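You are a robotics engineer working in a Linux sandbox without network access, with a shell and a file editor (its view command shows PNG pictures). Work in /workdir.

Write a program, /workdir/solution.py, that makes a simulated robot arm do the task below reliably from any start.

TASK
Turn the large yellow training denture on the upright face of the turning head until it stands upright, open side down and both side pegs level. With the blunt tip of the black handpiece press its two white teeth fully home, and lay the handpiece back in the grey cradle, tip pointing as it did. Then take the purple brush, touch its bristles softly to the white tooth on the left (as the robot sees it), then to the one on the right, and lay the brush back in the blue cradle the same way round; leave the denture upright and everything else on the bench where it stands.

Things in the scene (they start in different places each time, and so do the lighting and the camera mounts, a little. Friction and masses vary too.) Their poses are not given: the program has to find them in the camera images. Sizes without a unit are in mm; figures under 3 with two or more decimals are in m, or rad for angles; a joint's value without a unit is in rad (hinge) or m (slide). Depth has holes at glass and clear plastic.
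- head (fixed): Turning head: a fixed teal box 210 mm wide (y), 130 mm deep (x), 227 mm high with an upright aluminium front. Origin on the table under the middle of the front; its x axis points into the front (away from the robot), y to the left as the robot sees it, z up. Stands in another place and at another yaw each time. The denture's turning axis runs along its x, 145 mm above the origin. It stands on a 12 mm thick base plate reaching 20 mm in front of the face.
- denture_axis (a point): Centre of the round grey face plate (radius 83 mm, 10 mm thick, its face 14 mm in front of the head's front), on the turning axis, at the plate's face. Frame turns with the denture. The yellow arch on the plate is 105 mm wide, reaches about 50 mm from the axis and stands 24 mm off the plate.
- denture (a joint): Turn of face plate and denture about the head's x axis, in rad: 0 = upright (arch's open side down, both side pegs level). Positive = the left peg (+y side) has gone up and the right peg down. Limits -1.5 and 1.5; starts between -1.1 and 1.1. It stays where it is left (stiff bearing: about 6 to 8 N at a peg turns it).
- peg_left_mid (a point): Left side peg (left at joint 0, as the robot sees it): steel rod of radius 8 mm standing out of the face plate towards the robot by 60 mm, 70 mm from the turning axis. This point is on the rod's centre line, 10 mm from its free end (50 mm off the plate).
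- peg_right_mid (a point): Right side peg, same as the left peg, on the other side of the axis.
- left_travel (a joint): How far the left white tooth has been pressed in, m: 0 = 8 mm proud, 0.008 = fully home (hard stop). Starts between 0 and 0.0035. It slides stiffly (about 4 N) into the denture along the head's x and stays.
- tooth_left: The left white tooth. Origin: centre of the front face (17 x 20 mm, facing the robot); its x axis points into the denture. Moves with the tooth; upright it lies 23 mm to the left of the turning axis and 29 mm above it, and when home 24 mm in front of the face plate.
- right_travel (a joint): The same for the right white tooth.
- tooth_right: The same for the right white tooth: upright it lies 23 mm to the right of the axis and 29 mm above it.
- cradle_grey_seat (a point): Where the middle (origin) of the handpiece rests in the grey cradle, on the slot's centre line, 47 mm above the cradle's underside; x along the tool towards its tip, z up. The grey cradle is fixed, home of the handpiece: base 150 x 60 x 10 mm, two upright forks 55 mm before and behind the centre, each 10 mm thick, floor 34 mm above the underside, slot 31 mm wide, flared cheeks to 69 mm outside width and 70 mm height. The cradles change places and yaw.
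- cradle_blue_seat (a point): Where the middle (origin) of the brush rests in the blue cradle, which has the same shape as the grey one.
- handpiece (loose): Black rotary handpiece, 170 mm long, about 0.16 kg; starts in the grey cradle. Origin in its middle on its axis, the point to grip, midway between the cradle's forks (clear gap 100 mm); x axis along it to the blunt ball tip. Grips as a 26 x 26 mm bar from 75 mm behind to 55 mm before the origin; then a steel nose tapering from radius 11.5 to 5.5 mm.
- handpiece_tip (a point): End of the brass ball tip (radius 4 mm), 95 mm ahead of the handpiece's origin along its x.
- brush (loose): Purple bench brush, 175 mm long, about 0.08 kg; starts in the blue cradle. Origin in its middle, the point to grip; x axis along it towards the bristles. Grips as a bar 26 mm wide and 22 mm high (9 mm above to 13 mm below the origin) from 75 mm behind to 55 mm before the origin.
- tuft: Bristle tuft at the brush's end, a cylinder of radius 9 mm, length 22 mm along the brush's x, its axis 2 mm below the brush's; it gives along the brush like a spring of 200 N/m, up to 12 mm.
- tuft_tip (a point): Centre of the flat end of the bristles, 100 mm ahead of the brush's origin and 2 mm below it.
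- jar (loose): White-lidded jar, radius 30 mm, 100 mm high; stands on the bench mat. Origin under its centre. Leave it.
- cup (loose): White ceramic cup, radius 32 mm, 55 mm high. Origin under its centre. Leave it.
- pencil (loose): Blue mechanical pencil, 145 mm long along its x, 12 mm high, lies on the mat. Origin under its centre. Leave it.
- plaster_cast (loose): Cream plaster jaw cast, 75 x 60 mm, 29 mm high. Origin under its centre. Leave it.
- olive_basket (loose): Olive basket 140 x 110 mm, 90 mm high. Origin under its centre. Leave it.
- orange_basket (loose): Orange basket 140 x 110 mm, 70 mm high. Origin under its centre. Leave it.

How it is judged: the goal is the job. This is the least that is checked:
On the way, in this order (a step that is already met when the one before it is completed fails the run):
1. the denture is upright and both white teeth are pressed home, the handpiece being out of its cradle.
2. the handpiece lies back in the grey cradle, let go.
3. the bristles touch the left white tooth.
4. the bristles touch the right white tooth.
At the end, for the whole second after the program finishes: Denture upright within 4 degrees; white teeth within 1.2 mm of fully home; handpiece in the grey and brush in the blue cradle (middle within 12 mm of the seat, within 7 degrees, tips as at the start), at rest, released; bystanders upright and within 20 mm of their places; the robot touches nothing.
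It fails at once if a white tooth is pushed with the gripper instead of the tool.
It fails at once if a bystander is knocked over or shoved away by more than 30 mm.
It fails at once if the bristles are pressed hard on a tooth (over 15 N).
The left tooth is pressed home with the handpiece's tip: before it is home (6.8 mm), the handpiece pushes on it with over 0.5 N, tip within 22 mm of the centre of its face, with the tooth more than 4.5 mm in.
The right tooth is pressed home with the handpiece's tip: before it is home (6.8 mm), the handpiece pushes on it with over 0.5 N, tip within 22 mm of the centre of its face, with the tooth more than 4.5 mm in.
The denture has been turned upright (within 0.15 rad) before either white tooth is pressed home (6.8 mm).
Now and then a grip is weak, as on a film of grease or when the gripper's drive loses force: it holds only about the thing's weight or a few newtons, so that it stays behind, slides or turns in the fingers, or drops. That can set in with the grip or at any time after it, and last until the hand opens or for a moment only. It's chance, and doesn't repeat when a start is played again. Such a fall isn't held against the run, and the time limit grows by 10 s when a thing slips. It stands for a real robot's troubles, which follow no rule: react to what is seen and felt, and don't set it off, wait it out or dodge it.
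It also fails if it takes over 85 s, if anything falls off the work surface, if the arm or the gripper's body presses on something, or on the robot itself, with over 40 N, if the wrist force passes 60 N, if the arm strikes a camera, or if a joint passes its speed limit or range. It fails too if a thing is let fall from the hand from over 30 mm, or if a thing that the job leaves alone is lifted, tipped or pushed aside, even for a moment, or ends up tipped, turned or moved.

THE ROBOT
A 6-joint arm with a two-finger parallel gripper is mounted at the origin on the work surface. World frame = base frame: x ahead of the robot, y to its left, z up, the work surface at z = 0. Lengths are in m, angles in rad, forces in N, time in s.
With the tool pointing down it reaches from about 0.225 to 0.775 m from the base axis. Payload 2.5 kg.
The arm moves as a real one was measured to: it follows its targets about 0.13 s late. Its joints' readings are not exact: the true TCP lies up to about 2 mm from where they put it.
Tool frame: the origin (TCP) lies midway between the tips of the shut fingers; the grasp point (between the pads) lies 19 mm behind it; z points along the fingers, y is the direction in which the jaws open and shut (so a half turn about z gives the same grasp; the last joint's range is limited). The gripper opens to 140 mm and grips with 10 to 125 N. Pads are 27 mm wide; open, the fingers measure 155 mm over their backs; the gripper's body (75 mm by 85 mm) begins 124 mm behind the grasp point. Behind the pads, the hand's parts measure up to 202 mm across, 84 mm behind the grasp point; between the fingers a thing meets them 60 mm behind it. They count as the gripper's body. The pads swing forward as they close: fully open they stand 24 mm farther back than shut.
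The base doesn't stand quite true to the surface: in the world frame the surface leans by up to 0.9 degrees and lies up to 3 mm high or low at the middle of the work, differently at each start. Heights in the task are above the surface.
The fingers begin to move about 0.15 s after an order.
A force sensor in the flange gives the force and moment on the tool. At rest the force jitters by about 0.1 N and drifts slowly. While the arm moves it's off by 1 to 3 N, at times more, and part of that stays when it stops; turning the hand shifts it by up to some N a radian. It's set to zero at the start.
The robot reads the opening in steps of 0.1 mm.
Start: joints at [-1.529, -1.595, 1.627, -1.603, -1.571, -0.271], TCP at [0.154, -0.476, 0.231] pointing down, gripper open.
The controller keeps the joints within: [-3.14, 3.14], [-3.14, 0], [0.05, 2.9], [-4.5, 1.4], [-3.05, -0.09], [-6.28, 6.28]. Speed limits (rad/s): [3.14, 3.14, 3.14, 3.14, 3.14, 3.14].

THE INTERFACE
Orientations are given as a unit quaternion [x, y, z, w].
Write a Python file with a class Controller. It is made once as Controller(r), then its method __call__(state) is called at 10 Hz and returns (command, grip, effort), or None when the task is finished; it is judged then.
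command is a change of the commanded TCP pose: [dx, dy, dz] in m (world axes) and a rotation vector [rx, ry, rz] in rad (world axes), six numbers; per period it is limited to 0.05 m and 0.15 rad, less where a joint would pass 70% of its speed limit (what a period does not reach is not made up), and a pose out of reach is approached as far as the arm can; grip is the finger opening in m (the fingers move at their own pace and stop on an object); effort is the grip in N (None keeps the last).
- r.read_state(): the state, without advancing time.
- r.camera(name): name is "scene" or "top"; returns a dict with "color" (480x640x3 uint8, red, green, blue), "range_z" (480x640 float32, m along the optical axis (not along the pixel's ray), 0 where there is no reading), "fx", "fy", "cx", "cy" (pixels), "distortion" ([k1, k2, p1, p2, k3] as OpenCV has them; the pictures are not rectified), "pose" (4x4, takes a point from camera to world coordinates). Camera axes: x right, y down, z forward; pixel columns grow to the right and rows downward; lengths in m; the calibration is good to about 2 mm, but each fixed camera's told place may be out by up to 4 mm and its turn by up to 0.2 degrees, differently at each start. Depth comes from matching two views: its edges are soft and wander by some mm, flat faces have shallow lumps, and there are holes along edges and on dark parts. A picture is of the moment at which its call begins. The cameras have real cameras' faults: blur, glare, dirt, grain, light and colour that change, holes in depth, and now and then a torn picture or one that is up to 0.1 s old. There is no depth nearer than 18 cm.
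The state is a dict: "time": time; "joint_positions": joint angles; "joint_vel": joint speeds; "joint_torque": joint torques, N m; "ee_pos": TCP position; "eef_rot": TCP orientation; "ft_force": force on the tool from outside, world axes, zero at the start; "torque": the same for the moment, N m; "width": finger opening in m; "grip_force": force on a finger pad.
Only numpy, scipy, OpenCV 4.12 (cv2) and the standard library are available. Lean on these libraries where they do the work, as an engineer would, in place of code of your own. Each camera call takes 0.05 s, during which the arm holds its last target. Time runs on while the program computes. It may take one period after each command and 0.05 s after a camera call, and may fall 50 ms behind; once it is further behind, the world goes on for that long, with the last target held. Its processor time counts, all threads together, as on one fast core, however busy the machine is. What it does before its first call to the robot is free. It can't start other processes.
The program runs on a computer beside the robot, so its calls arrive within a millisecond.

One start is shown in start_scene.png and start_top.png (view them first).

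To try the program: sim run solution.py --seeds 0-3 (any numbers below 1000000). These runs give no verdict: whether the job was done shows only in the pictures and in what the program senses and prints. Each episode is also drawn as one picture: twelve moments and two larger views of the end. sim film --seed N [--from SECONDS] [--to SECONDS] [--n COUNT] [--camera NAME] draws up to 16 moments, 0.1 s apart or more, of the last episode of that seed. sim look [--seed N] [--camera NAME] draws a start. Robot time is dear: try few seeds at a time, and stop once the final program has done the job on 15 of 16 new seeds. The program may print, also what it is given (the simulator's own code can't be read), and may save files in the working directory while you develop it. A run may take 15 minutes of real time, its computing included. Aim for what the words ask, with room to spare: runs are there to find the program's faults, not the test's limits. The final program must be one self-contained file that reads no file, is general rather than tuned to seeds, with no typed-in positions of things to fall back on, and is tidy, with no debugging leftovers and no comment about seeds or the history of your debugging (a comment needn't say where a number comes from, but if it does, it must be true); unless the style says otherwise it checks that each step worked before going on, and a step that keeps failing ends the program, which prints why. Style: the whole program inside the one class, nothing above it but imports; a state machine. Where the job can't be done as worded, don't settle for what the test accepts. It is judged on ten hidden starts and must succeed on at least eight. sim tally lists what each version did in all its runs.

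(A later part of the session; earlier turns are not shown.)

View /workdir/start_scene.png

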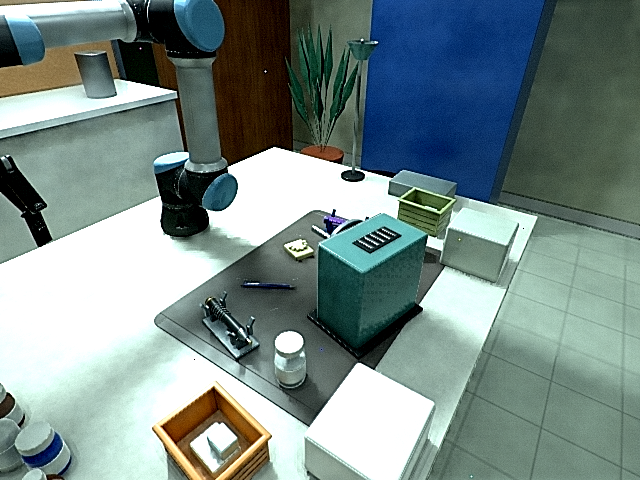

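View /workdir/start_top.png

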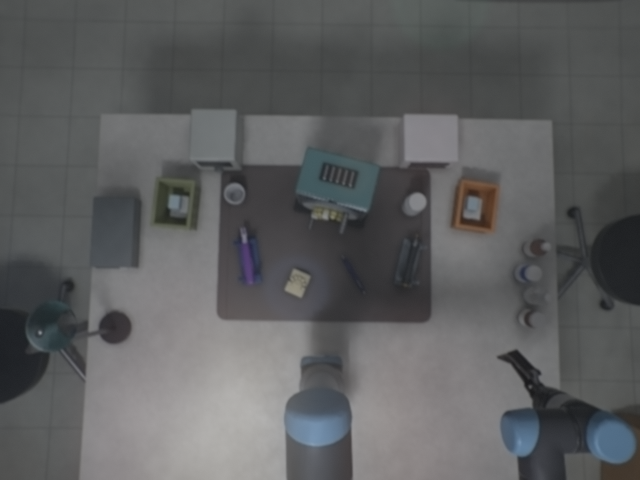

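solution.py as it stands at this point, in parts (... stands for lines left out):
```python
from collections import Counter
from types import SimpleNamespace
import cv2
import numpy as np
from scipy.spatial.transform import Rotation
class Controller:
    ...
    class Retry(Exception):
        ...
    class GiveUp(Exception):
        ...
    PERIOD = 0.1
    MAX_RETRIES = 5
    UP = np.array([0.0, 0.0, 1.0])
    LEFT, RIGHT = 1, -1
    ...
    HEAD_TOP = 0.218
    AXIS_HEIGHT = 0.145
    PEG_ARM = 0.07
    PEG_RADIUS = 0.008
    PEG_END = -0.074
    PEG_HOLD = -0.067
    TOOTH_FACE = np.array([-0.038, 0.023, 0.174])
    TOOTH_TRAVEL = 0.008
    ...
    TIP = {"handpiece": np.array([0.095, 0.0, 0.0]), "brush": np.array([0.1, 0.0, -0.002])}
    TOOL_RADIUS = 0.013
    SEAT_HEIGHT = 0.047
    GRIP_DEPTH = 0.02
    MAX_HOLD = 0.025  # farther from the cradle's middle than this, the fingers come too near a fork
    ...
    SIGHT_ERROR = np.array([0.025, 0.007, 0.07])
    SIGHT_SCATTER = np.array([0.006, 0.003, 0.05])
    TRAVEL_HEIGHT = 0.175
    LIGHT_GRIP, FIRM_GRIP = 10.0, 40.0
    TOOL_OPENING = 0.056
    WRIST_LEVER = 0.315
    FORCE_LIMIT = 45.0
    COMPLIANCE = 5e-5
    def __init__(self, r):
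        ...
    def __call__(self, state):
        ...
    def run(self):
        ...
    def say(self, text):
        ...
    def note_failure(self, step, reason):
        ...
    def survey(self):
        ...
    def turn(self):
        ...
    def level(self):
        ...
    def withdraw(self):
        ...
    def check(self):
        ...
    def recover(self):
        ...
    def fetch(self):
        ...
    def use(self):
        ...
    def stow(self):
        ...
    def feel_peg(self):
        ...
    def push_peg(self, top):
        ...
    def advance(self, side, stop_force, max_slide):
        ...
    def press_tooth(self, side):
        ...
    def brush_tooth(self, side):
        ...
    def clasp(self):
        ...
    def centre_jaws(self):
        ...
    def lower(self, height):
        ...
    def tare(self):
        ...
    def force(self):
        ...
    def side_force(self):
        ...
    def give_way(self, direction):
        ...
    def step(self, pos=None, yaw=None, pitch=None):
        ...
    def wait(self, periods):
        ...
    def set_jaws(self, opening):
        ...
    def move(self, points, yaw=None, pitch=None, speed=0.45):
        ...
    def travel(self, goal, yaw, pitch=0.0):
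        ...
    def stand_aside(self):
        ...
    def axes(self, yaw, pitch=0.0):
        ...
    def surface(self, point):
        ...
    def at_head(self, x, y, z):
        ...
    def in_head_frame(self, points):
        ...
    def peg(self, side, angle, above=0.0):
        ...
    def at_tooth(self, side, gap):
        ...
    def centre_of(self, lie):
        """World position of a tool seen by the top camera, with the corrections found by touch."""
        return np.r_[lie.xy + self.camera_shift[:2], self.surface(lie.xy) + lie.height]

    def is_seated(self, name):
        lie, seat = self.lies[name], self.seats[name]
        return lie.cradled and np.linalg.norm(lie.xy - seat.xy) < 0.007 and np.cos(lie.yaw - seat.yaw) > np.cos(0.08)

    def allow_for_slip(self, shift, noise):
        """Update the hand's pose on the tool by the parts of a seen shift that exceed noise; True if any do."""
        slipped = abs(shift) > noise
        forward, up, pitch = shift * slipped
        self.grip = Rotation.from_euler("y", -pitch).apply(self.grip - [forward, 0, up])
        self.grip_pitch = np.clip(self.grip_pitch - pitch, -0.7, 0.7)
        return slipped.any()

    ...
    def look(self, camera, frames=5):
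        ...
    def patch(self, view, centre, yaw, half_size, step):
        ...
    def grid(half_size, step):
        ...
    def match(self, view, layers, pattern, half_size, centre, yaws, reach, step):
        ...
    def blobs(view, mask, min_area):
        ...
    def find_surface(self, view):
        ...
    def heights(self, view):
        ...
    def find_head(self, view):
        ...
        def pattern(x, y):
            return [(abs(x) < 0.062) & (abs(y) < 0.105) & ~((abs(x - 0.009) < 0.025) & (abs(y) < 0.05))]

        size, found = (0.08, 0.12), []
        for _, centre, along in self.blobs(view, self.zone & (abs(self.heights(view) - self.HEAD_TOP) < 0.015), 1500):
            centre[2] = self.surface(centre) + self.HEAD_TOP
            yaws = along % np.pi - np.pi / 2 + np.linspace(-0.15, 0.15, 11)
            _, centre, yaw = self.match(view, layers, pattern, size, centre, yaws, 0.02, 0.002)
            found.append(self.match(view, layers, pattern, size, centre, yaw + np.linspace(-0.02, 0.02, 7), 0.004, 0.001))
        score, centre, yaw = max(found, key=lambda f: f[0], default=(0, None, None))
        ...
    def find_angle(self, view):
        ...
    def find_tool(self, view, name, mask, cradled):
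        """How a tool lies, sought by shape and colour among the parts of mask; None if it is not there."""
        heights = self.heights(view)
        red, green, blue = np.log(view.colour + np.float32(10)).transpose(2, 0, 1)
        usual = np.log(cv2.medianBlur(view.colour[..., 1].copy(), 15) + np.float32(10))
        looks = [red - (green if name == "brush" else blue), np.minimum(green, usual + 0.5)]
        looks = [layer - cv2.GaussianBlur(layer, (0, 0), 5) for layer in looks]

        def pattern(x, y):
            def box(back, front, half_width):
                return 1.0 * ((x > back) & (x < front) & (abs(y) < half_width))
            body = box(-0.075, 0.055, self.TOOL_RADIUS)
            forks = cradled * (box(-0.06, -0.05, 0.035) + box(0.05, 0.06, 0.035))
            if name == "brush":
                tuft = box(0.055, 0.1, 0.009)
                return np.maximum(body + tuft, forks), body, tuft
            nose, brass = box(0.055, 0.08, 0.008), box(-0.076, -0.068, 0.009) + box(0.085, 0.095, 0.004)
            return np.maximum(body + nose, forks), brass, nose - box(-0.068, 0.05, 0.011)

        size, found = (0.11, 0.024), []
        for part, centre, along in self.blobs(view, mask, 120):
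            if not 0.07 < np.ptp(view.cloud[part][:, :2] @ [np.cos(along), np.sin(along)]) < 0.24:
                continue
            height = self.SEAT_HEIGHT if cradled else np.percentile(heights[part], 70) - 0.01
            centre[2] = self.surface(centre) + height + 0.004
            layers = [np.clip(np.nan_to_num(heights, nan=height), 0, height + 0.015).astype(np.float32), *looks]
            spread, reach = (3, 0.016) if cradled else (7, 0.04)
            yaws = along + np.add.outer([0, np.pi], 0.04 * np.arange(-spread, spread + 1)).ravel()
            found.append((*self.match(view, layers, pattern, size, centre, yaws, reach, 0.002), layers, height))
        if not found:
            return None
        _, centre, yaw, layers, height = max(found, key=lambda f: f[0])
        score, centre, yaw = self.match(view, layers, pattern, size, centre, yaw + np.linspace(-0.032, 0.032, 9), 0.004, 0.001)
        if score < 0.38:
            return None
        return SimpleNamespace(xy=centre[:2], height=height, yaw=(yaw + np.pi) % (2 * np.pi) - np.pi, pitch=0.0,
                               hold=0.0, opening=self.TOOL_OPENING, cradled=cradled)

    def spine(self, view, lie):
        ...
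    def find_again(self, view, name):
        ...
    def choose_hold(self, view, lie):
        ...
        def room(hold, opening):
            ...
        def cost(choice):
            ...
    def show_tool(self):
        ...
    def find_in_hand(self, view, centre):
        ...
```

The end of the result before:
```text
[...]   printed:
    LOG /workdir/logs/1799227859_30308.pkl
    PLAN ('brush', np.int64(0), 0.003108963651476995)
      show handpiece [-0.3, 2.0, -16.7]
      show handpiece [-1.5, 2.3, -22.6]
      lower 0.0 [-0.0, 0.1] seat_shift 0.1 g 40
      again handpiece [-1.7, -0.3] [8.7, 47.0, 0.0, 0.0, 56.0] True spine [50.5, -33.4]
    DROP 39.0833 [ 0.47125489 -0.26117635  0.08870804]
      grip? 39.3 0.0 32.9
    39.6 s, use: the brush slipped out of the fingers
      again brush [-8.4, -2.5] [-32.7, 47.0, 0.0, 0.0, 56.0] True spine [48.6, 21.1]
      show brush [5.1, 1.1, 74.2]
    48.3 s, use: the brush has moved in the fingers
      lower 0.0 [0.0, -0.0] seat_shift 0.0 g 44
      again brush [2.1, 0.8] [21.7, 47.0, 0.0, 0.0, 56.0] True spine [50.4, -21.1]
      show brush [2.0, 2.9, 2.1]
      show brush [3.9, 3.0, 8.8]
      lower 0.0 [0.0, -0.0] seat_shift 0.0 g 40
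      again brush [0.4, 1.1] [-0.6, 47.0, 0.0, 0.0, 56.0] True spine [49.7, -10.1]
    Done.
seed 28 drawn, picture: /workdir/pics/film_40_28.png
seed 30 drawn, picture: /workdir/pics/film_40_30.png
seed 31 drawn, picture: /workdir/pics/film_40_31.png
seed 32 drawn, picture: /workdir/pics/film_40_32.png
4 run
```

```bash
cd /workdir; sed -n 1,470p solution.py; awk 'length>120{print FILENAME": "FNR}' solution.py
```

```text
from collections import Counter
from types import SimpleNamespace

import cv2
import numpy as np
from scipy.spatial.transform import Rotation


class Controller:
    """Turns the denture upright, presses its two white teeth home and brushes them.

    Each state is a generator that yields one command per period and returns the next state:

        survey -> turn -> level -> withdraw -> check -> end
                                     ^           |
                                   stow <- use <- fetch

    The top camera gives the poses; feeling the pegs then corrects the camera's error.
    After every stage, and after a mishap, check looks at the bench and picks what is left to do.
    """

    class Retry(Exception):
        """The step did not work; look at the bench again."""

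    class GiveUp(Exception):
        """The job cannot go on."""

    PERIOD = 0.1
    MAX_RETRIES = 5
    UP = np.array([0.0, 0.0, 1.0])
    LEFT, RIGHT = 1, -1

    # In the head's frame: x into its front, y to the left, z up.
    HEAD_TOP = 0.218
    AXIS_HEIGHT = 0.145
    PEG_ARM = 0.07
    PEG_RADIUS = 0.008
    PEG_END = -0.074
    PEG_HOLD = -0.067
    TOOTH_FACE = np.array([-0.038, 0.023, 0.174])
    TOOTH_TRAVEL = 0.008

    # In a tool's frame: x towards its tip, z up.
    TIP = {"handpiece": np.array([0.095, 0.0, 0.0]), "brush": np.array([0.1, 0.0, -0.002])}
    TOOL_RADIUS = 0.013
    SEAT_HEIGHT = 0.047
    GRIP_DEPTH = 0.02
    MAX_HOLD = 0.025  # farther from the cradle's middle than this, the fingers come too near a fork

    # Of the held tool as the scene camera sees it (forward, up, pitch): in one look, and between two.
    SIGHT_ERROR = np.array([0.025, 0.007, 0.07])
    SIGHT_SCATTER = np.array([0.006, 0.003, 0.05])

    TRAVEL_HEIGHT = 0.175
    LIGHT_GRIP, FIRM_GRIP = 10.0, 40.0
    TOOL_OPENING = 0.056
    WRIST_LEVER = 0.315
    FORCE_LIMIT = 45.0
    COMPLIANCE = 5e-5

    def __init__(self, r):
        cv2.setNumThreads(1)
        self.r = r
        self.state = r.read_state()
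        self.rays = {}

        self.pos = np.array(self.state["ee_pos"], float)
        self.rot = Rotation.from_quat(self.state["eef_rot"])
        ahead = self.rot.apply([1, 0, 0])
        self.yaw, self.pitch = np.arctan2(ahead[1], ahead[0]), 0.0
        self.opening, self.effort = self.state["width"], self.LIGHT_GRIP
        self.force_zero, self.torque_zero = np.zeros(3), np.zeros(3)

        self.surface_z = 0.0
        self.camera_shift = np.zeros(3)
        self.seats, self.lies = {}, {}
        self.seat_shift = {name: np.zeros(3) for name in self.TIP}
        self.teeth_left = {name: [self.LEFT, self.RIGHT] for name in self.TIP}
        self.teeth_started = set()
        self.tool, self.holding, self.blocked_holds = None, False, []
        self.retries = Counter()
        self.steps = self.run()

    def __call__(self, state):
        self.state = state
        return next(self.steps, None)

    # ------------------------------------------------------------------ states

    def run(self):
        state = self.survey
        try:
            while state is not None:
                try:
                    state = yield from state()
                except self.Retry as trouble:
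                    self.note_failure(state.__name__, trouble)
                    state = self.survey if state == self.survey else self.recover
            print("Done.")
        except self.GiveUp as reason:
            print(f"Giving up: {reason}.")

    def say(self, text):
        print(f"{self.state['time']:.1f} s, {text}")

    def note_failure(self, step, reason):
        self.say(f"{step}: {reason}")
        self.retries[step] += 1
        if self.retries[step] >= self.MAX_RETRIES:
            raise self.GiveUp(f"{step} keeps failing ({reason})")

    def survey(self):
        """Find the surface, the head, the denture's angle and both cradles."""
        yield from self.wait(1)
        view = self.look("top")
        self.find_surface(view)
        self.find_head(view)
        self.angle = self.find_angle(view)
        if self.angle is None:
            raise self.Retry("the pegs are not to be seen")
        self.start_heights = self.heights(view)
        raised = self.zone & (self.start_heights > 0.035) & (self.start_heights < 0.085)
        for name in self.TIP:
            self.seats[name] = self.lies[name] = self.find_tool(view, name, raised, cradled=True)
            if self.seats[name] is None:
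                raise self.Retry(f"the {name} is not to be seen")
        return self.turn

    def turn(self):
        """Take the higher peg and swing it down to about level."""
        self.levelled = False
        self.side = self.LEFT if self.angle > 0 else self.RIGHT
        start, end = abs(self.angle), min(abs(self.angle), 0.03)
        self.opening, self.effort = 0.044, self.LIGHT_GRIP
        yield from self.travel(self.peg(self.side, start, 0.028), self.head_yaw)
        yield from self.move([self.peg(self.side, start, -0.012)], speed=0.07)
        yield from self.clasp()
        if not self.PEG_RADIUS < self.state["width"] < 3 * self.PEG_RADIUS:
            raise self.Retry("the fingers missed the peg")

        offset = self.pos - self.peg(self.side, start)
        for angle in np.linspace(start, end, int((start - end) / 0.045) + 2)[1:]:
            offset += self.give_way(self.head_axes @ [0, self.side * np.cos(angle), np.sin(angle)])
            yield from self.step(self.peg(self.side, angle) + offset)
        yield from self.wait(1)
        yield from self.centre_jaws()
        self.peg_across = self.in_head_frame(self.state["ee_pos"])[1]
        yield from self.set_jaws(0.03)
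        return self.level

    def level(self):
        """Level the pegs by touch.

        One peg is pushed a little too low and the other's height is felt. The axis lies midway
        between the two, so that is where the second peg is pushed to.
        """
        side = self.side
        yield from self.move([self.peg(side, 0, 0.032)])
        yield from self.set_jaws(0)
        if self.state["width"] > 0.003:
            raise self.Retry("the peg slipped in the fingers")
        first_top = top = yield from self.feel_peg()
        level_top = self.AXIS_HEIGHT + self.PEG_RADIUS
        for _ in range(3):
            low_top = yield from self.push_peg(min(level_top - 0.0065, top - 0.002))
            side, over = -side, 2 * level_top - low_top + 0.011
            yield from self.move([self.at_head(self.PEG_HOLD - dx, s * self.PEG_ARM, over + dz) for dx, s, dz in
                                  ((0, -side, 0), (0.025, -side, 0.01), (0.025, side, 0.01), (0, side, 0))], speed=0.3)
            top = yield from self.feel_peg()
            level_top = (low_top + top) / 2
            if top - level_top > 0.0015:
                break
        else:
            raise self.Retry("the pegs do not come level")
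        yield from self.push_peg(level_top)
        yield from self.move([self.pos + 0.02 * self.UP])

        across = self.peg_across - self.side * np.sqrt(self.PEG_ARM ** 2 - (first_top - level_top) ** 2)
        rise = level_top - self.PEG_RADIUS - self.AXIS_HEIGHT
        self.head = self.at_head(0, across, rise)
        self.camera_shift = self.camera_shift + across * self.head_axes[:, 1]
        self.surface_z += rise
        self.levelled, self.level_reading = True, None
        return self.withdraw

    def withdraw(self):
        """Uncover the work just done: wait over the next tool if it is untouched, else stand aside."""
        self.opening, self.effort = self.TOOL_OPENING, self.LIGHT_GRIP
        pending = [name for name in self.TIP if self.teeth_left[name]]
        if pending and self.lies[pending[0]] is self.seats[pending[0]]:
            seat = self.seats[pending[0]]
            yield from self.travel(self.centre_of(seat) + 0.08 * self.UP, seat.yaw)
        else:
            yield from self.stand_aside()
        return self.check

    def check(self):
        """Look at the bench and choose the next step."""
        yield from self.wait(1)
        view = self.look("top")
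        self.angle = self.find_angle(view)
        if self.angle is None:
            raise self.Retry("the pegs are not to be seen")
        if not self.levelled:
            return self.turn
        # The camera reads the angle with a steady error, so later readings are held against the first.
        if self.level_reading is None:
            self.level_reading = self.angle
        if abs(self.angle) > 0.15 or abs(self.angle - self.level_reading) > 0.06:
            self.note_failure("turn", "the denture does not stand upright")
            return self.turn

        for name in self.TIP:
            if self.lies[name] is None:
                self.lies[name] = self.find_again(view, name)
                if not self.teeth_left[name] and not self.is_seated(name):
                    self.note_failure("stow", f"the {name} does not lie right in its cradle")
            if self.teeth_left[name] or not self.is_seated(name):
                self.tool = name
                return self.fetch
        return None

    def recover(self):
        """After a mishap, get the hand empty and out of the cameras' way."""
        yield from self.step(self.state["ee_pos"])
        if not self.holding:
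            yield from self.set_jaws(max(self.state["width"], 0.044))
        clear = 0.095 if self.holding else self.TRAVEL_HEIGHT
        if self.pos[2] < clear:
            yield from self.move([np.r_[self.pos[:2], clear]], speed=0.25)
        if self.holding:
            self.allow_for_slip((yield from self.show_tool()), self.SIGHT_ERROR)
            self.first_sight = None
            return self.stow
        yield from self.stand_aside()
        return self.check

    def fetch(self):
        """Grip the tool where it lies and lift it."""
        name, lie = self.tool, self.lies[self.tool]
        centre = self.centre_of(lie)
        axes = self.axes(lie.yaw, lie.pitch)
        self.grip = np.array([lie.hold, 0, -min(self.GRIP_DEPTH, lie.height - 0.005)])
        self.grip_pitch, self.first_sight = 0.0, None
        goal = centre + axes @ self.grip
        self.opening = lie.opening
        if np.linalg.norm(self.pos[:2] - goal[:2]) > 0.005:
            yield from self.travel(np.r_[goal[:2], self.TRAVEL_HEIGHT], lie.yaw, lie.pitch)
        self.lies[name] = None
        if lie.cradled:
            yield from self.move([goal + 0.04 * self.UP, goal], lie.yaw, lie.pitch, speed=0.13)
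        else:
            yield from self.move([goal + lie.free_above * self.UP], lie.yaw, lie.pitch, speed=0.2)
            yield from self.lower(goal[2])
            if self.pos[2] - goal[2] > 0.008:
                self.blocked_holds.append(lie.hold)
                raise self.Retry(f"something is in the way of the {name}")
            self.grip[2] += self.pos[2] - goal[2]

        while True:
            yield from self.clasp()
            self.effort = self.FIRM_GRIP
            yield from self.wait(3)
            if not 0.017 < self.state["width"] < 0.03:
                raise self.Retry(f"the fingers missed the {name}")
            if self.state["grip_force"] > 0.7 * self.FIRM_GRIP:
                break
            self.note_failure("fetch", f"the grip on the {name} is weak")
            yield from self.set_jaws(lie.opening)
        if lie is self.seats[name]:
            # If the slot's wall pushed the hand over, the slot's middle lies a little farther on.
            pushed = (self.pos - goal) @ axes[:, 1]
            self.seat_shift[name] = (pushed + np.clip(2 * pushed, -0.0015, 0.0015)) * axes[:, 1]
        self.holding, self.blocked_holds = True, []
        yield from self.move([self.pos + 0.065 * self.UP], speed=0.13)
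        return self.use if self.teeth_left[name] and abs(lie.hold) < self.MAX_HOLD else self.stow

    def use(self):
        """Work on the teeth that the held tool still has to do."""
        sight = yield from self.show_tool()
        if self.allow_for_slip(sight, self.SIGHT_ERROR):
            self.note_failure("use", f"the {self.tool} has moved in the fingers")
            return self.stow
        self.first_sight = sight

        touch = self.press_tooth if self.tool == "handpiece" else self.brush_tooth
        # The gap to the tooth is wide at first, and narrow once the tooth's depth has been felt.
        gap, felt_gap = (0.018, 0.013) if self.tool == "handpiece" else (0.012, 0.006)
        self.aim = np.array([0, 0, sight[2] * self.TIP[self.tool][0] - sight[1]])
        teeth = self.teeth_left[self.tool]
        while teeth:
            yield from self.move([self.at_tooth(teeth[0], gap)], speed=0.2)
            trouble = yield from touch(teeth[0])
            gap = felt_gap
            yield from self.move([self.at_tooth(teeth[0], gap)], speed=0.2)
            if trouble:
                self.note_failure("use", trouble)
                break
            teeth.pop(0)
        return self.stow

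    def stow(self):
        """Lay the held tool in its cradle and let go."""
        if self.first_sight is not None:
            shift = (yield from self.show_tool()) - self.first_sight
            self.first_sight = None
            if self.allow_for_slip(shift, self.SIGHT_SCATTER):
                self.say(f"stow: the {self.tool} has moved in the fingers")
        seat = self.seats[self.tool]
        hand = [np.clip(self.grip[0], -self.MAX_HOLD, self.MAX_HOLD), 0, self.grip[2]]
        goal = self.centre_of(seat) + self.seat_shift[self.tool] + self.axes(seat.yaw) @ hand
        yield from self.travel(goal + 0.075 * self.UP, seat.yaw, self.grip_pitch)
        yield from self.move([goal + 0.026 * self.UP], speed=0.15)
        yield from self.lower(goal[2] + 0.001)
        if self.pos[2] - goal[2] > 0.024:
            raise self.Retry(f"the {self.tool} does not go into its cradle")
        self.holding = False
        yield from self.set_jaws(self.TOOL_OPENING)
        yield from self.move([self.pos + 0.1 * self.UP], pitch=0.0, speed=0.35)
        return self.withdraw

    # ------------------------------------------------------------------ touch

    def feel_peg(self):
        """Sink the shut fingers onto a peg; returns the height of its top."""
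        yield from self.tare()
        while self.force()[2] < 3.0:
            if self.in_head_frame(self.pos)[2] < self.AXIS_HEIGHT - 0.015:
                raise self.Retry("no peg under the fingers")
            yield from self.step(self.pos - 0.0012 * self.UP)
        return self.in_head_frame(self.state["ee_pos"])[2]

    def push_peg(self, top):
        """Push the peg under the fingers down to a height; returns the height reached."""
        servo_sag = 0.0005
        yield from self.move([self.pos + (top - servo_sag - self.in_head_frame(self.pos)[2]) * self.UP], speed=0.015)
        yield from self.wait(3)
        return self.in_head_frame(self.state["ee_pos"])[2]

    def advance(self, side, stop_force, max_slide):
        """Creep at a tooth until stop_force is felt.

        Returns the depths at first contact and at the end, counted from the face of a tooth
        that is home, and whether the force was reached.
        """
        yield from self.tare()
        ahead, first = self.head_axes[:, 0], None
        while True:
            depth = (self.state["ee_pos"] - self.at_tooth(side, 0)) @ ahead
            force = -self.side_force() @ ahead
            if first is None and force > min(1.2, stop_force / 2):
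                first = depth
            if force > stop_force or depth > (0.012 if first is None else first + max_slide):
                return first, depth, force > stop_force
            yield from self.step(self.pos + 0.001 * ahead)

    def press_tooth(self, side):
        """Press a tooth home: it must be felt to slide and then to stop. Returns what went wrong, if anything."""
        first, depth, stopped = yield from self.advance(side, 10.0, 2 * self.TOOTH_TRAVEL)
        if first is None:
            return "the handpiece met no tooth"
        if depth - first > 0.0035:
            self.teeth_started.add(side)
        if stopped:
            yield from self.wait(3)
        if not stopped or -self.side_force() @ self.head_axes[:, 0] < 8.0:
            return "the handpiece gave way before the tooth was home"
        if side not in self.teeth_started:
            return "the handpiece met something that does not slide"
        self.aim[0] += depth - 0.001
        return None

    def brush_tooth(self, side):
        """Bend the bristles half way on a tooth. Returns what went wrong, if anything."""
        first, _, stopped = yield from self.advance(side, 0.9, 0.008)
        yield from self.wait(3)
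        if not stopped or -self.side_force() @ self.head_axes[:, 0] < 0.5:
            return "the bristles were not felt on the tooth"
        self.aim[0] += first - 0.0025
        return None

    def clasp(self):
        """Shut the fingers lightly, letting the thing between them centre the hand."""
        yield from self.tare()
        self.effort = self.LIGHT_GRIP
        while self.opening > 0:
            self.opening = max(self.opening - 0.01, 0)
            yield from self.step(self.pos + self.give_way(self.rot.apply([0, 1, 0])))
        yield from self.centre_jaws()

    def centre_jaws(self):
        """Shift along the jaws until neither finger bears more than the other."""
        across, calm = self.rot.apply([0, 1, 0]), 0
        for _ in range(25):
            width = self.state["width"]
            yield from self.step(self.pos + self.give_way(across))
            steady = abs(self.side_force() @ across) < 2.0 and abs(self.state["width"] - width) < 0.0005
            calm = calm + 1 if steady else 0
            if calm == 2:
                return

    def lower(self, height):
        """Sink slowly to a height, or until something keeps bearing the hand, yielding sideways on the way."""
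        yield from self.tare()
        across, borne = self.rot.apply([0, 1, 0]), 0
        while self.pos[2] > height + 1e-4 and borne < 8:
            pos = self.pos + 2 * self.give_way(across)
            if self.force()[2] > 5.0:
                borne += 1
                pos[2] = max(pos[2], self.state["ee_pos"][2] - 0.0004)
            else:
                pos[2] = max(pos[2] - (0.0006 if borne else 0.0012), height)
            yield from self.step(pos)
        yield from self.wait(1)

    def tare(self):
        """Let the arm come to rest and zero the force sensor."""
        yield from self.wait(3)
        self.force_zero, self.torque_zero = np.array(self.state["ft_force"]), np.array(self.state["torque"])

    def force(self):
        return self.state["ft_force"] - self.force_zero

    def side_force(self):
        """Level force at the fingers, taken from the wrist's moment, which is less noisy than its force."""
        return np.cross(self.UP, self.state["torque"] - self.torque_zero) / self.WRIST_LEVER

    def give_way(self, direction):
        """One period's retreat from the force felt along a direction."""
        force = self.side_force() + self.force()[2] * self.UP
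        return direction * np.clip(self.COMPLIANCE * force @ direction, -0.001, 0.001)

    # ------------------------------------------------------------------ motion

    def step(self, pos=None, yaw=None, pitch=None):
        """Command a pose for one period, then watch for a lost tool or a collision."""
        pos = self.pos if pos is None else np.array(pos)
        self.yaw = self.yaw if yaw is None else yaw
        self.pitch = self.pitch if pitch is None else pitch
        rot = self.rot if yaw is None else Rotation.from_matrix(self.axes(self.yaw, self.pitch) * [1, -1, -1])
        change = np.r_[pos - self.pos, (rot * self.rot.inv()).as_rotvec()]
        self.pos, self.rot = pos, rot
        load = np.linalg.norm(self.state["ft_force"])
        yield change, self.opening, self.effort
        if self.holding and self.state["width"] < 0.012:
            self.holding = False
            raise self.Retry(f"the {self.tool} slipped out of the fingers")
        if np.linalg.norm(self.state["ft_force"]) > self.FORCE_LIMIT >= load:
            raise self.Retry("the hand ran into something")

    def wait(self, periods):
        for _ in range(periods):
            yield from self.step()

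    def set_jaws(self, opening):
        self.opening = opening
        yield from self.wait(4)

    def move(self, points, yaw=None, pitch=None, speed=0.45):
        """Follow a path through points at a steady speed, easing in and out, and turn the hand on the way."""
        path = np.vstack([self.pos, *points])
        along = np.r_[0, np.cumsum(np.linalg.norm(np.diff(path, axis=0), axis=1))]
        start = np.array([self.yaw, self.pitch])
        turn = np.array([self.yaw if yaw is None else yaw, self.pitch if pitch is None else pitch]) - start
        periods = max(int(np.ceil(max(along[-1] / speed, np.linalg.norm(turn) / 1.1) / self.PERIOD)), 1)
        ease = np.hanning(6)[1:-1] if speed > 0.05 else np.ones(1)
        for share in np.cumsum(np.convolve(np.ones(periods) / periods, ease / ease.sum())):
            pos = [np.interp(share * along[-1], along, coordinate) for coordinate in path.T]
            yield from self.step(pos, *(start + share * turn))

solution.py: 624
solution.py: 678
```

```bash
cd /workdir; python3 - <<'E'
s=open('solution.py').read()
def rep(a,b,n=1):
    global s
    assert s.count(a)==n,(s.count(a),a)
    s=s.replace(a,b)
i=s.index("    def use(self):");j=s.index("        seat = self.seats[self.tool]\n        hand")
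s=s[:i]+'''    def use(self):
        """Work on the teeth that the held tool still has to do, and see that it kept its place in the hand."""
        name = self.tool
        before = yield from self.show_tool()
        if self.allow_for_slip(before, self.SIGHT_ERROR):
            self.note_failure("use", f"the {name} has moved in the fingers")
            return self.stow

        # The gap to the tooth is wide at first, and narrow once the tooth's depth has been felt.
        touch, gap, felt_gap = (self.brush_tooth, 0.012, 0.006) if name == "brush" else (self.press_tooth, 0.018, 0.013)
        self.aim = -self.tip_rise(before) * self.UP
        trouble = None
        for side in list(self.teeth_left[name]):
            yield from self.move([self.at_tooth(side, gap)], speed=0.2)
            trouble = yield from touch(side)
            gap = felt_gap
            yield from self.move([self.at_tooth(side, gap)], speed=0.2)
            if trouble:
                self.note_failure("use", trouble)
                break

        shift = (yield from self.show_tool()) - before
        if self.allow_for_slip(shift, self.SIGHT_SCATTER):
            self.say(f"use: the {name} has moved in the fingers")
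        # The arch feels like a tooth to the bristles, so a touch counts only if the aim held.
        if name == "brush" and not trouble:
            if abs(self.tip_rise(shift)) < 0.01:
                self.teeth_left[name].clear()
            else:
                self.note_failure("use", "the bristles may have missed a tooth")
        return self.stow

    def stow(self):
        """Lay the held tool in its cradle and let go."""
'''+s[j:]
rep('''        self.aim[0] += depth - 0.001
''','''        self.aim[0] += depth - 0.001
        self.teeth_left["handpiece"].remove(side)
''')
rep("            self.first_sight = None\n            return self.stow","            return self.stow")
rep("self.grip_pitch, self.first_sight = 0.0, None","self.grip_pitch = 0.0")
rep('''    def allow_for_slip(''','''    def tip_rise(self, shift):
        """How far a shift of the tool in the hand raises its tip."""
        return shift[1] - shift[2] * self.TIP[self.tool][0]

    def allow_for_slip(''')
rep('''        pos = self.pos if pos is None else np.array(pos)
''','''        stride = np.zeros(3) if pos is None else pos - self.pos
        stride = stride / max(np.linalg.norm(stride) / self.MAX_STRIDE, 1)
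''')
rep('''        change = np.r_[pos - self.pos, (rot * self.rot.inv()).as_rotvec()]
        self.pos, self.rot = pos, rot
''','''        change = np.r_[stride, (rot * self.rot.inv()).as_rotvec()]
        self.pos, self.rot = self.pos + stride, rot
''')
rep('''        periods = max(int(np.ceil(max(along[-1] / speed, np.linalg.norm(turn) / 1.1) / self.PERIOD)), 1)
''','''        # The last joint makes up for the base's swing as well as turning the hand.
        swing = np.ptp(np.arctan2(path[:, 1], path[:, 0]))
        duration = max(along[-1] / speed, np.linalg.norm(turn) / 1.1, (abs(turn[0]) + swing) / 1.7)
        periods = max(int(np.ceil(duration / self.PERIOD)), 1)
''')
rep("    PERIOD = 0.1\n","    PERIOD = 0.1\n    MAX_STRIDE = 0.049\n")
rep("    HEAD_TOP = 0.218\n","    HEAD_TOP = 0.218  # the flat teal top, as the top camera measures it\n")
rep('''    WRIST_LEVER = 0.315
''','''    WRIST_LEVER = 0.315  # from the force sensor to what the fingers hold
''')
rep("    COMPLIANCE = 5e-5\n","    COMPLIANCE = 5e-5  # m per N and period\n")
rep('''        survey -> turn -> level -> withdraw -> check -> end
                                     ^           |
                                   stow <- use <- fetch

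    The top camera gives the poses; feeling the pegs then corrects the camera's error.
    After every stage, and after a mishap, check looks at the bench and picks what is left to do.
''','''        survey -> turn -> level -> withdraw -> check
        check -> fetch -> use -> stow -> withdraw -> check      (handpiece, then brush)
        any mishap -> recover -> check

    The top camera gives the poses; feeling the pegs then corrects the camera's error.
    check looks at the bench and picks what is left to do, or ends the program.
''')
i=s.index("        self.surface_z = 0.0\n");j=s.index("        self.retries = Counter()")
s=s[:i]+'''        # Corrections found by touch.
        self.surface_z = 0.0
        self.camera_shift = np.zeros(3)
        self.seat_shift = {name: np.zeros(3) for name in self.TIP}
        self.aim = np.zeros(3)

        # How each tool lay at the start, and how it lies now (None once handled, until seen again).
        self.seats, self.lies = {}, {}

        # The tool being worked with, and the TCP's pose in that tool's frame.
        self.tool, self.holding = None, False
        self.grip, self.grip_pitch = np.zeros(3), 0.0
        self.blocked_holds = []

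        # Progress.
        self.levelled, self.level_reading = False, None
        self.teeth_left = {name: [self.LEFT, self.RIGHT] for name in self.TIP}
        self.teeth_started = set()
'''+s[j:]
rep('''            found.append(self.match(view, layers, pattern, size, centre, yaw + np.linspace(-0.02, 0.02, 7), 0.004, 0.001))
''','''            yaws = yaw + np.linspace(-0.02, 0.02, 7)
            found.append(self.match(view, layers, pattern, size, centre, yaws, 0.004, 0.001))
''')
rep('''        score, centre, yaw = self.match(view, layers, pattern, size, centre, yaw + np.linspace(-0.032, 0.032, 9), 0.004, 0.001)
''','''        yaws = yaw + np.linspace(-0.032, 0.032, 9)
        score, centre, yaw = self.match(view, layers, pattern, size, centre, yaws, 0.004, 0.001)
''')
open('solution.py','w').write(s)
E
awk 'length>120{print FILENAME": "FNR}' solution.py; sim run solution.py --seeds 100-103
```

```text
seed 100: ran (57.97 s, 0.87 s of it while the program computed)
  peaks (forces smoothed over 0.04 s; joint_speed as a share of its limit): {'wrist_N': 25.83, 'joint_speed': 0.36}
  printed:
    Done.
seed 101: ran (57.07 s, 0.87 s of it while the program computed)
  peaks (forces smoothed over 0.04 s; joint_speed as a share of its limit): {'wrist_N': 22.89, 'joint_speed': 0.31}
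  printed:
    Done.
seed 102: ran (55.86 s, 0.86 s of it while the program computed)
  peaks (forces smoothed over 0.04 s; joint_speed as a share of its limit): {'wrist_N': 21.8, 'joint_speed': 0.37}
  printed:
    Done.
seed 103: ran (57.39 s, 0.89 s of it while the program computed)
  peaks (forces smoothed over 0.04 s; joint_speed as a share of its limit): {'wrist_N': 21.04, 'joint_speed': 0.32}
  printed:
    Done.
seed 100 drawn, picture: /workdir/pics/film_44_100.png
seed 101 drawn, picture: /workdir/pics/film_44_101.png
seed 102 drawn, picture: /workdir/pics/film_44_102.png
seed 103 drawn, picture: /workdir/pics/film_44_103.png
4 run
```

View /workdir/pics/film_44_100.png

```bash
cd /workdir; sim run solution.py --seeds 104-109
```

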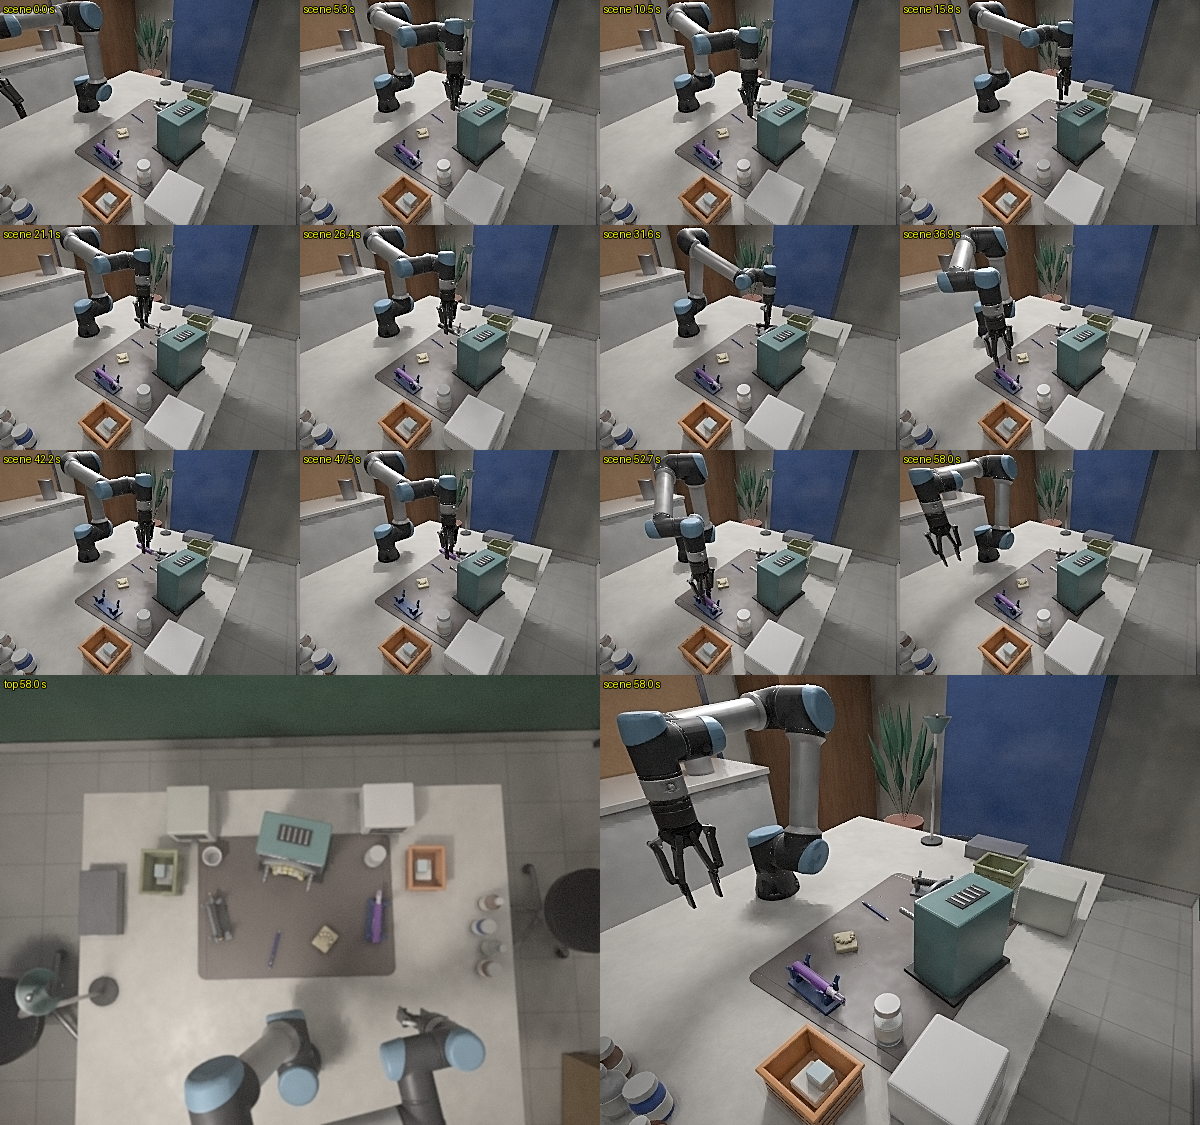

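```text
seed 104: ran (55.56 s, 0.86 s of it while the program computed)
  peaks (forces smoothed over 0.04 s; joint_speed as a share of its limit): {'wrist_N': 22.74, 'joint_speed': 0.34}
  printed:
    Done.
seed 105: ran (58.42 s, 0.92 s of it while the program computed)
  peaks (forces smoothed over 0.04 s; joint_speed as a share of its limit): {'wrist_N': 24.23, 'joint_speed': 0.36}
  printed:
    39.5 s, fetch: the grip on the brush is weak
    Done.
seed 106: ran (58.28 s, 0.88 s of it while the program computed)
  peaks (forces smoothed over 0.04 s; joint_speed as a share of its limit): {'wrist_N': 23.89, 'joint_speed': 0.35}
  printed:
    18.3 s, fetch: the grip on the handpiece is weak
    Done.
seed 107: ran (56.36 s, 0.86 s of it while the program computed)
  peaks (forces smoothed over 0.04 s; joint_speed as a share of its limit): {'wrist_N': 19.58, 'joint_speed': 0.45}
  printed:
    Done.
seed 108: ran (56.48 s, 0.88 s of it while the program computed)
  peaks (forces smoothed over 0.04 s; joint_speed as a share of its limit): {'wrist_N': 20.97, 'joint_speed': 0.38}
  printed:
    Done.
seed 109: ran (56.31 s, 0.81 s of it while the program computed)
  peaks (forces smoothed over 0.04 s; joint_speed as a share of its limit): {'wrist_N': 20.52, 'joint_speed': 0.38}
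  printed:
    Done.
seed 104 drawn, picture: /workdir/pics/film_50_104.png
seed 105 drawn, picture: /workdir/pics/film_50_105.png
seed 106 drawn, picture: /workdir/pics/film_50_106.png
seed 107 drawn, picture: /workdir/pics/film_50_107.png
seed 108 drawn, picture: /workdir/pics/film_50_108.png
seed 109 drawn, picture: /workdir/pics/film_50_109.png
6 run
```

```bash
cd /workdir; sim run solution.py --seeds 110-115 | grep -v drawn; sim tally; python3 - <<'E'
import cv2,glob,numpy as np
T=[]
for s in range(100,116):
    im=cv2.imread(glob.glob(f'pics/film_*_{s}.png')[0])[675:,:600][115:310,170:430]
    T.append(cv2.putText(cv2.resize(im,None,fx=1.6,fy=1.6,interpolation=cv2.INTER_CUBIC),str(s),(5,20),0,.6,(0,255,255),2))
cv2.imwrite('t.png',np.vstack([np.hstack(T[i:i+4]) for i in range(0,16,4)]))
E
```

View /workdir/t.png

```text
seed 110: ran (55.95 s, 0.95 s of it while the program computed)
  peaks (forces smoothed over 0.04 s; joint_speed as a share of its limit): {'wrist_N': 22.57, 'joint_speed': 0.38}
  printed:
    Done.
seed 111: ran (55.13 s, 1.02 s of it while the program computed)
  peaks (forces smoothed over 0.04 s; joint_speed as a share of its limit): {'wrist_N': 20.13, 'joint_speed': 0.34}
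  printed:
    Done.
seed 112: ran (72.87 s, 1.17 s of it while the program computed)
  peaks (forces smoothed over 0.04 s; joint_speed as a share of its limit): {'wrist_N': 21.55, 'joint_speed': 0.41}
  printed:
    29.6 s, use: the handpiece has moved in the fingers
    41.9 s, use: the brush has moved in the fingers
    Done.
seed 113: ran (55.02 s, 1.02 s of it while the program computed)
  peaks (forces smoothed over 0.04 s; joint_speed as a share of its limit): {'wrist_N': 20.98, 'joint_speed': 0.34}
  printed:
    Done.
seed 114: ran (56.8 s, 0.9 s of it while the program computed)
  peaks (forces smoothed over 0.04 s; joint_speed as a share of its limit): {'wrist_N': 20.65, 'joint_speed': 0.34}
  printed:
    Done.
seed 115: ran (56.25 s, 0.95 s of it while the program computed)
  peaks (forces smoothed over 0.04 s; joint_speed as a share of its limit): {'wrist_N': 23.44, 'joint_speed': 0.37}
  printed:
    Done.
6 run
version 1, cap.py: 12 runs, on seeds 0-11; peak wrist force 0 N, highest fall 0 mm, largest shift of a thing to be left alone 0 mm
version 2, dev.py: 1 runs, on seeds 7; peak wrist force 22 N, highest fall 0 mm, largest shift of a thing to be left alone 0 mm
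version 3, dev.py: 4 runs, on seeds 0-3; peak wrist force 64 N, highest fall 12 mm, largest shift of a thing to be left alone 0 mm
version 4, dev.py: 4 runs, on seeds 0-3; peak wrist force 23 N, highest fall 0 mm, largest shift of a thing to be left alone 0 mm
version 5, devp.py: 2 runs, on seeds 1,3; peak wrist force 21 N, highest fall 0 mm, largest shift of a thing to be left alone 0 mm
version 6, devd.py: 4 runs, on seeds 20-23; peak wrist force 23 N, highest fall 84 mm, largest shift of a thing to be left alone 0 mm
version 7, devd.py: 4 runs, on seeds 20,22,24-25; peak wrist force 69 N, highest fall 88 mm, largest shift of a thing to be left alone 0 mm
version 8, devd.py: 1 runs, on seeds 24; peak wrist force 21 N, highest fall 86 mm, largest shift of a thing to be left alone 0 mm
version 9, devd.py: 4 runs, on seeds 26-29; peak wrist force 26 N, highest fall 107 mm, largest shift of a thing to be left alone 13 mm
version 10, devd.py: 4 runs, on seeds 28,30-32; peak wrist force 23 N, highest fall 107 mm, largest shift of a thing to be left alone 4 mm
version 11, solution.py as it stands: 16 runs, on seeds 100-115; peak wrist force 26 N, highest fall 0 mm, largest shift of a thing to be left alone 0 mm
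```

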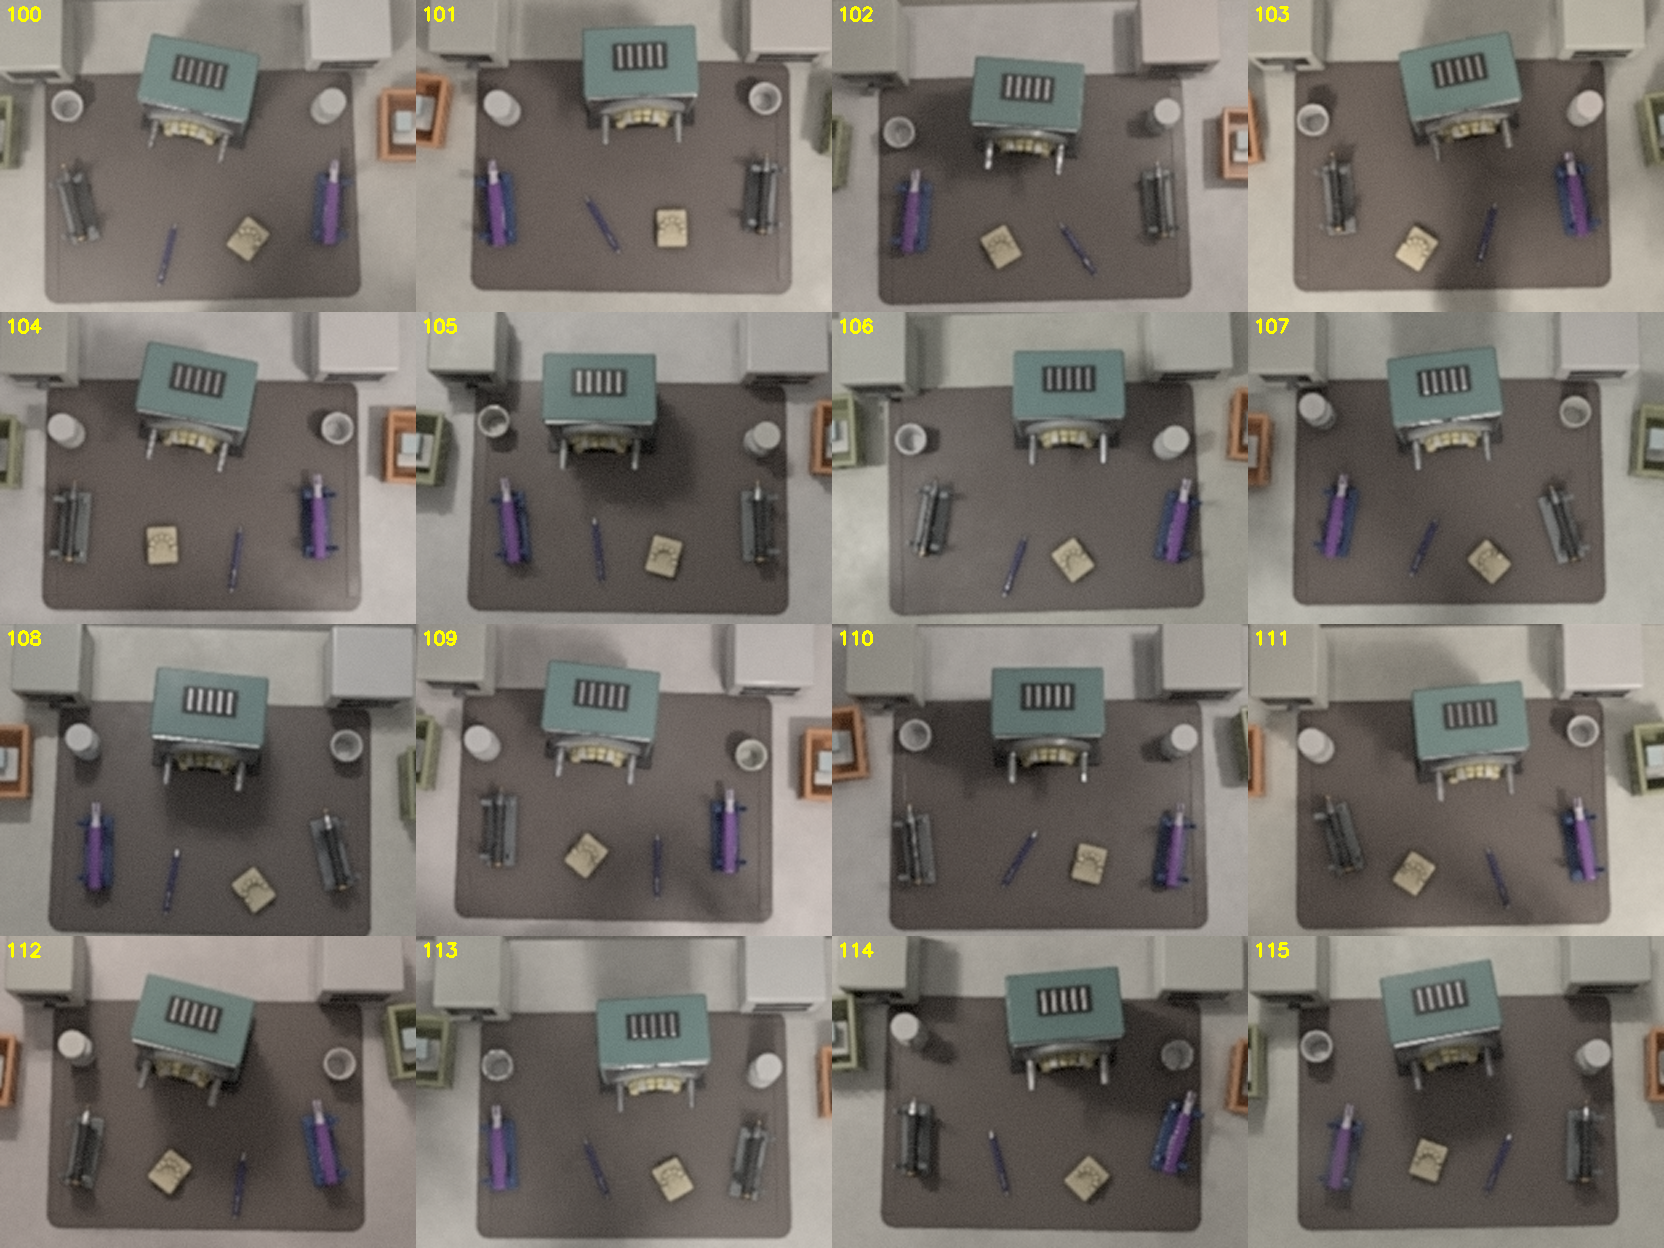

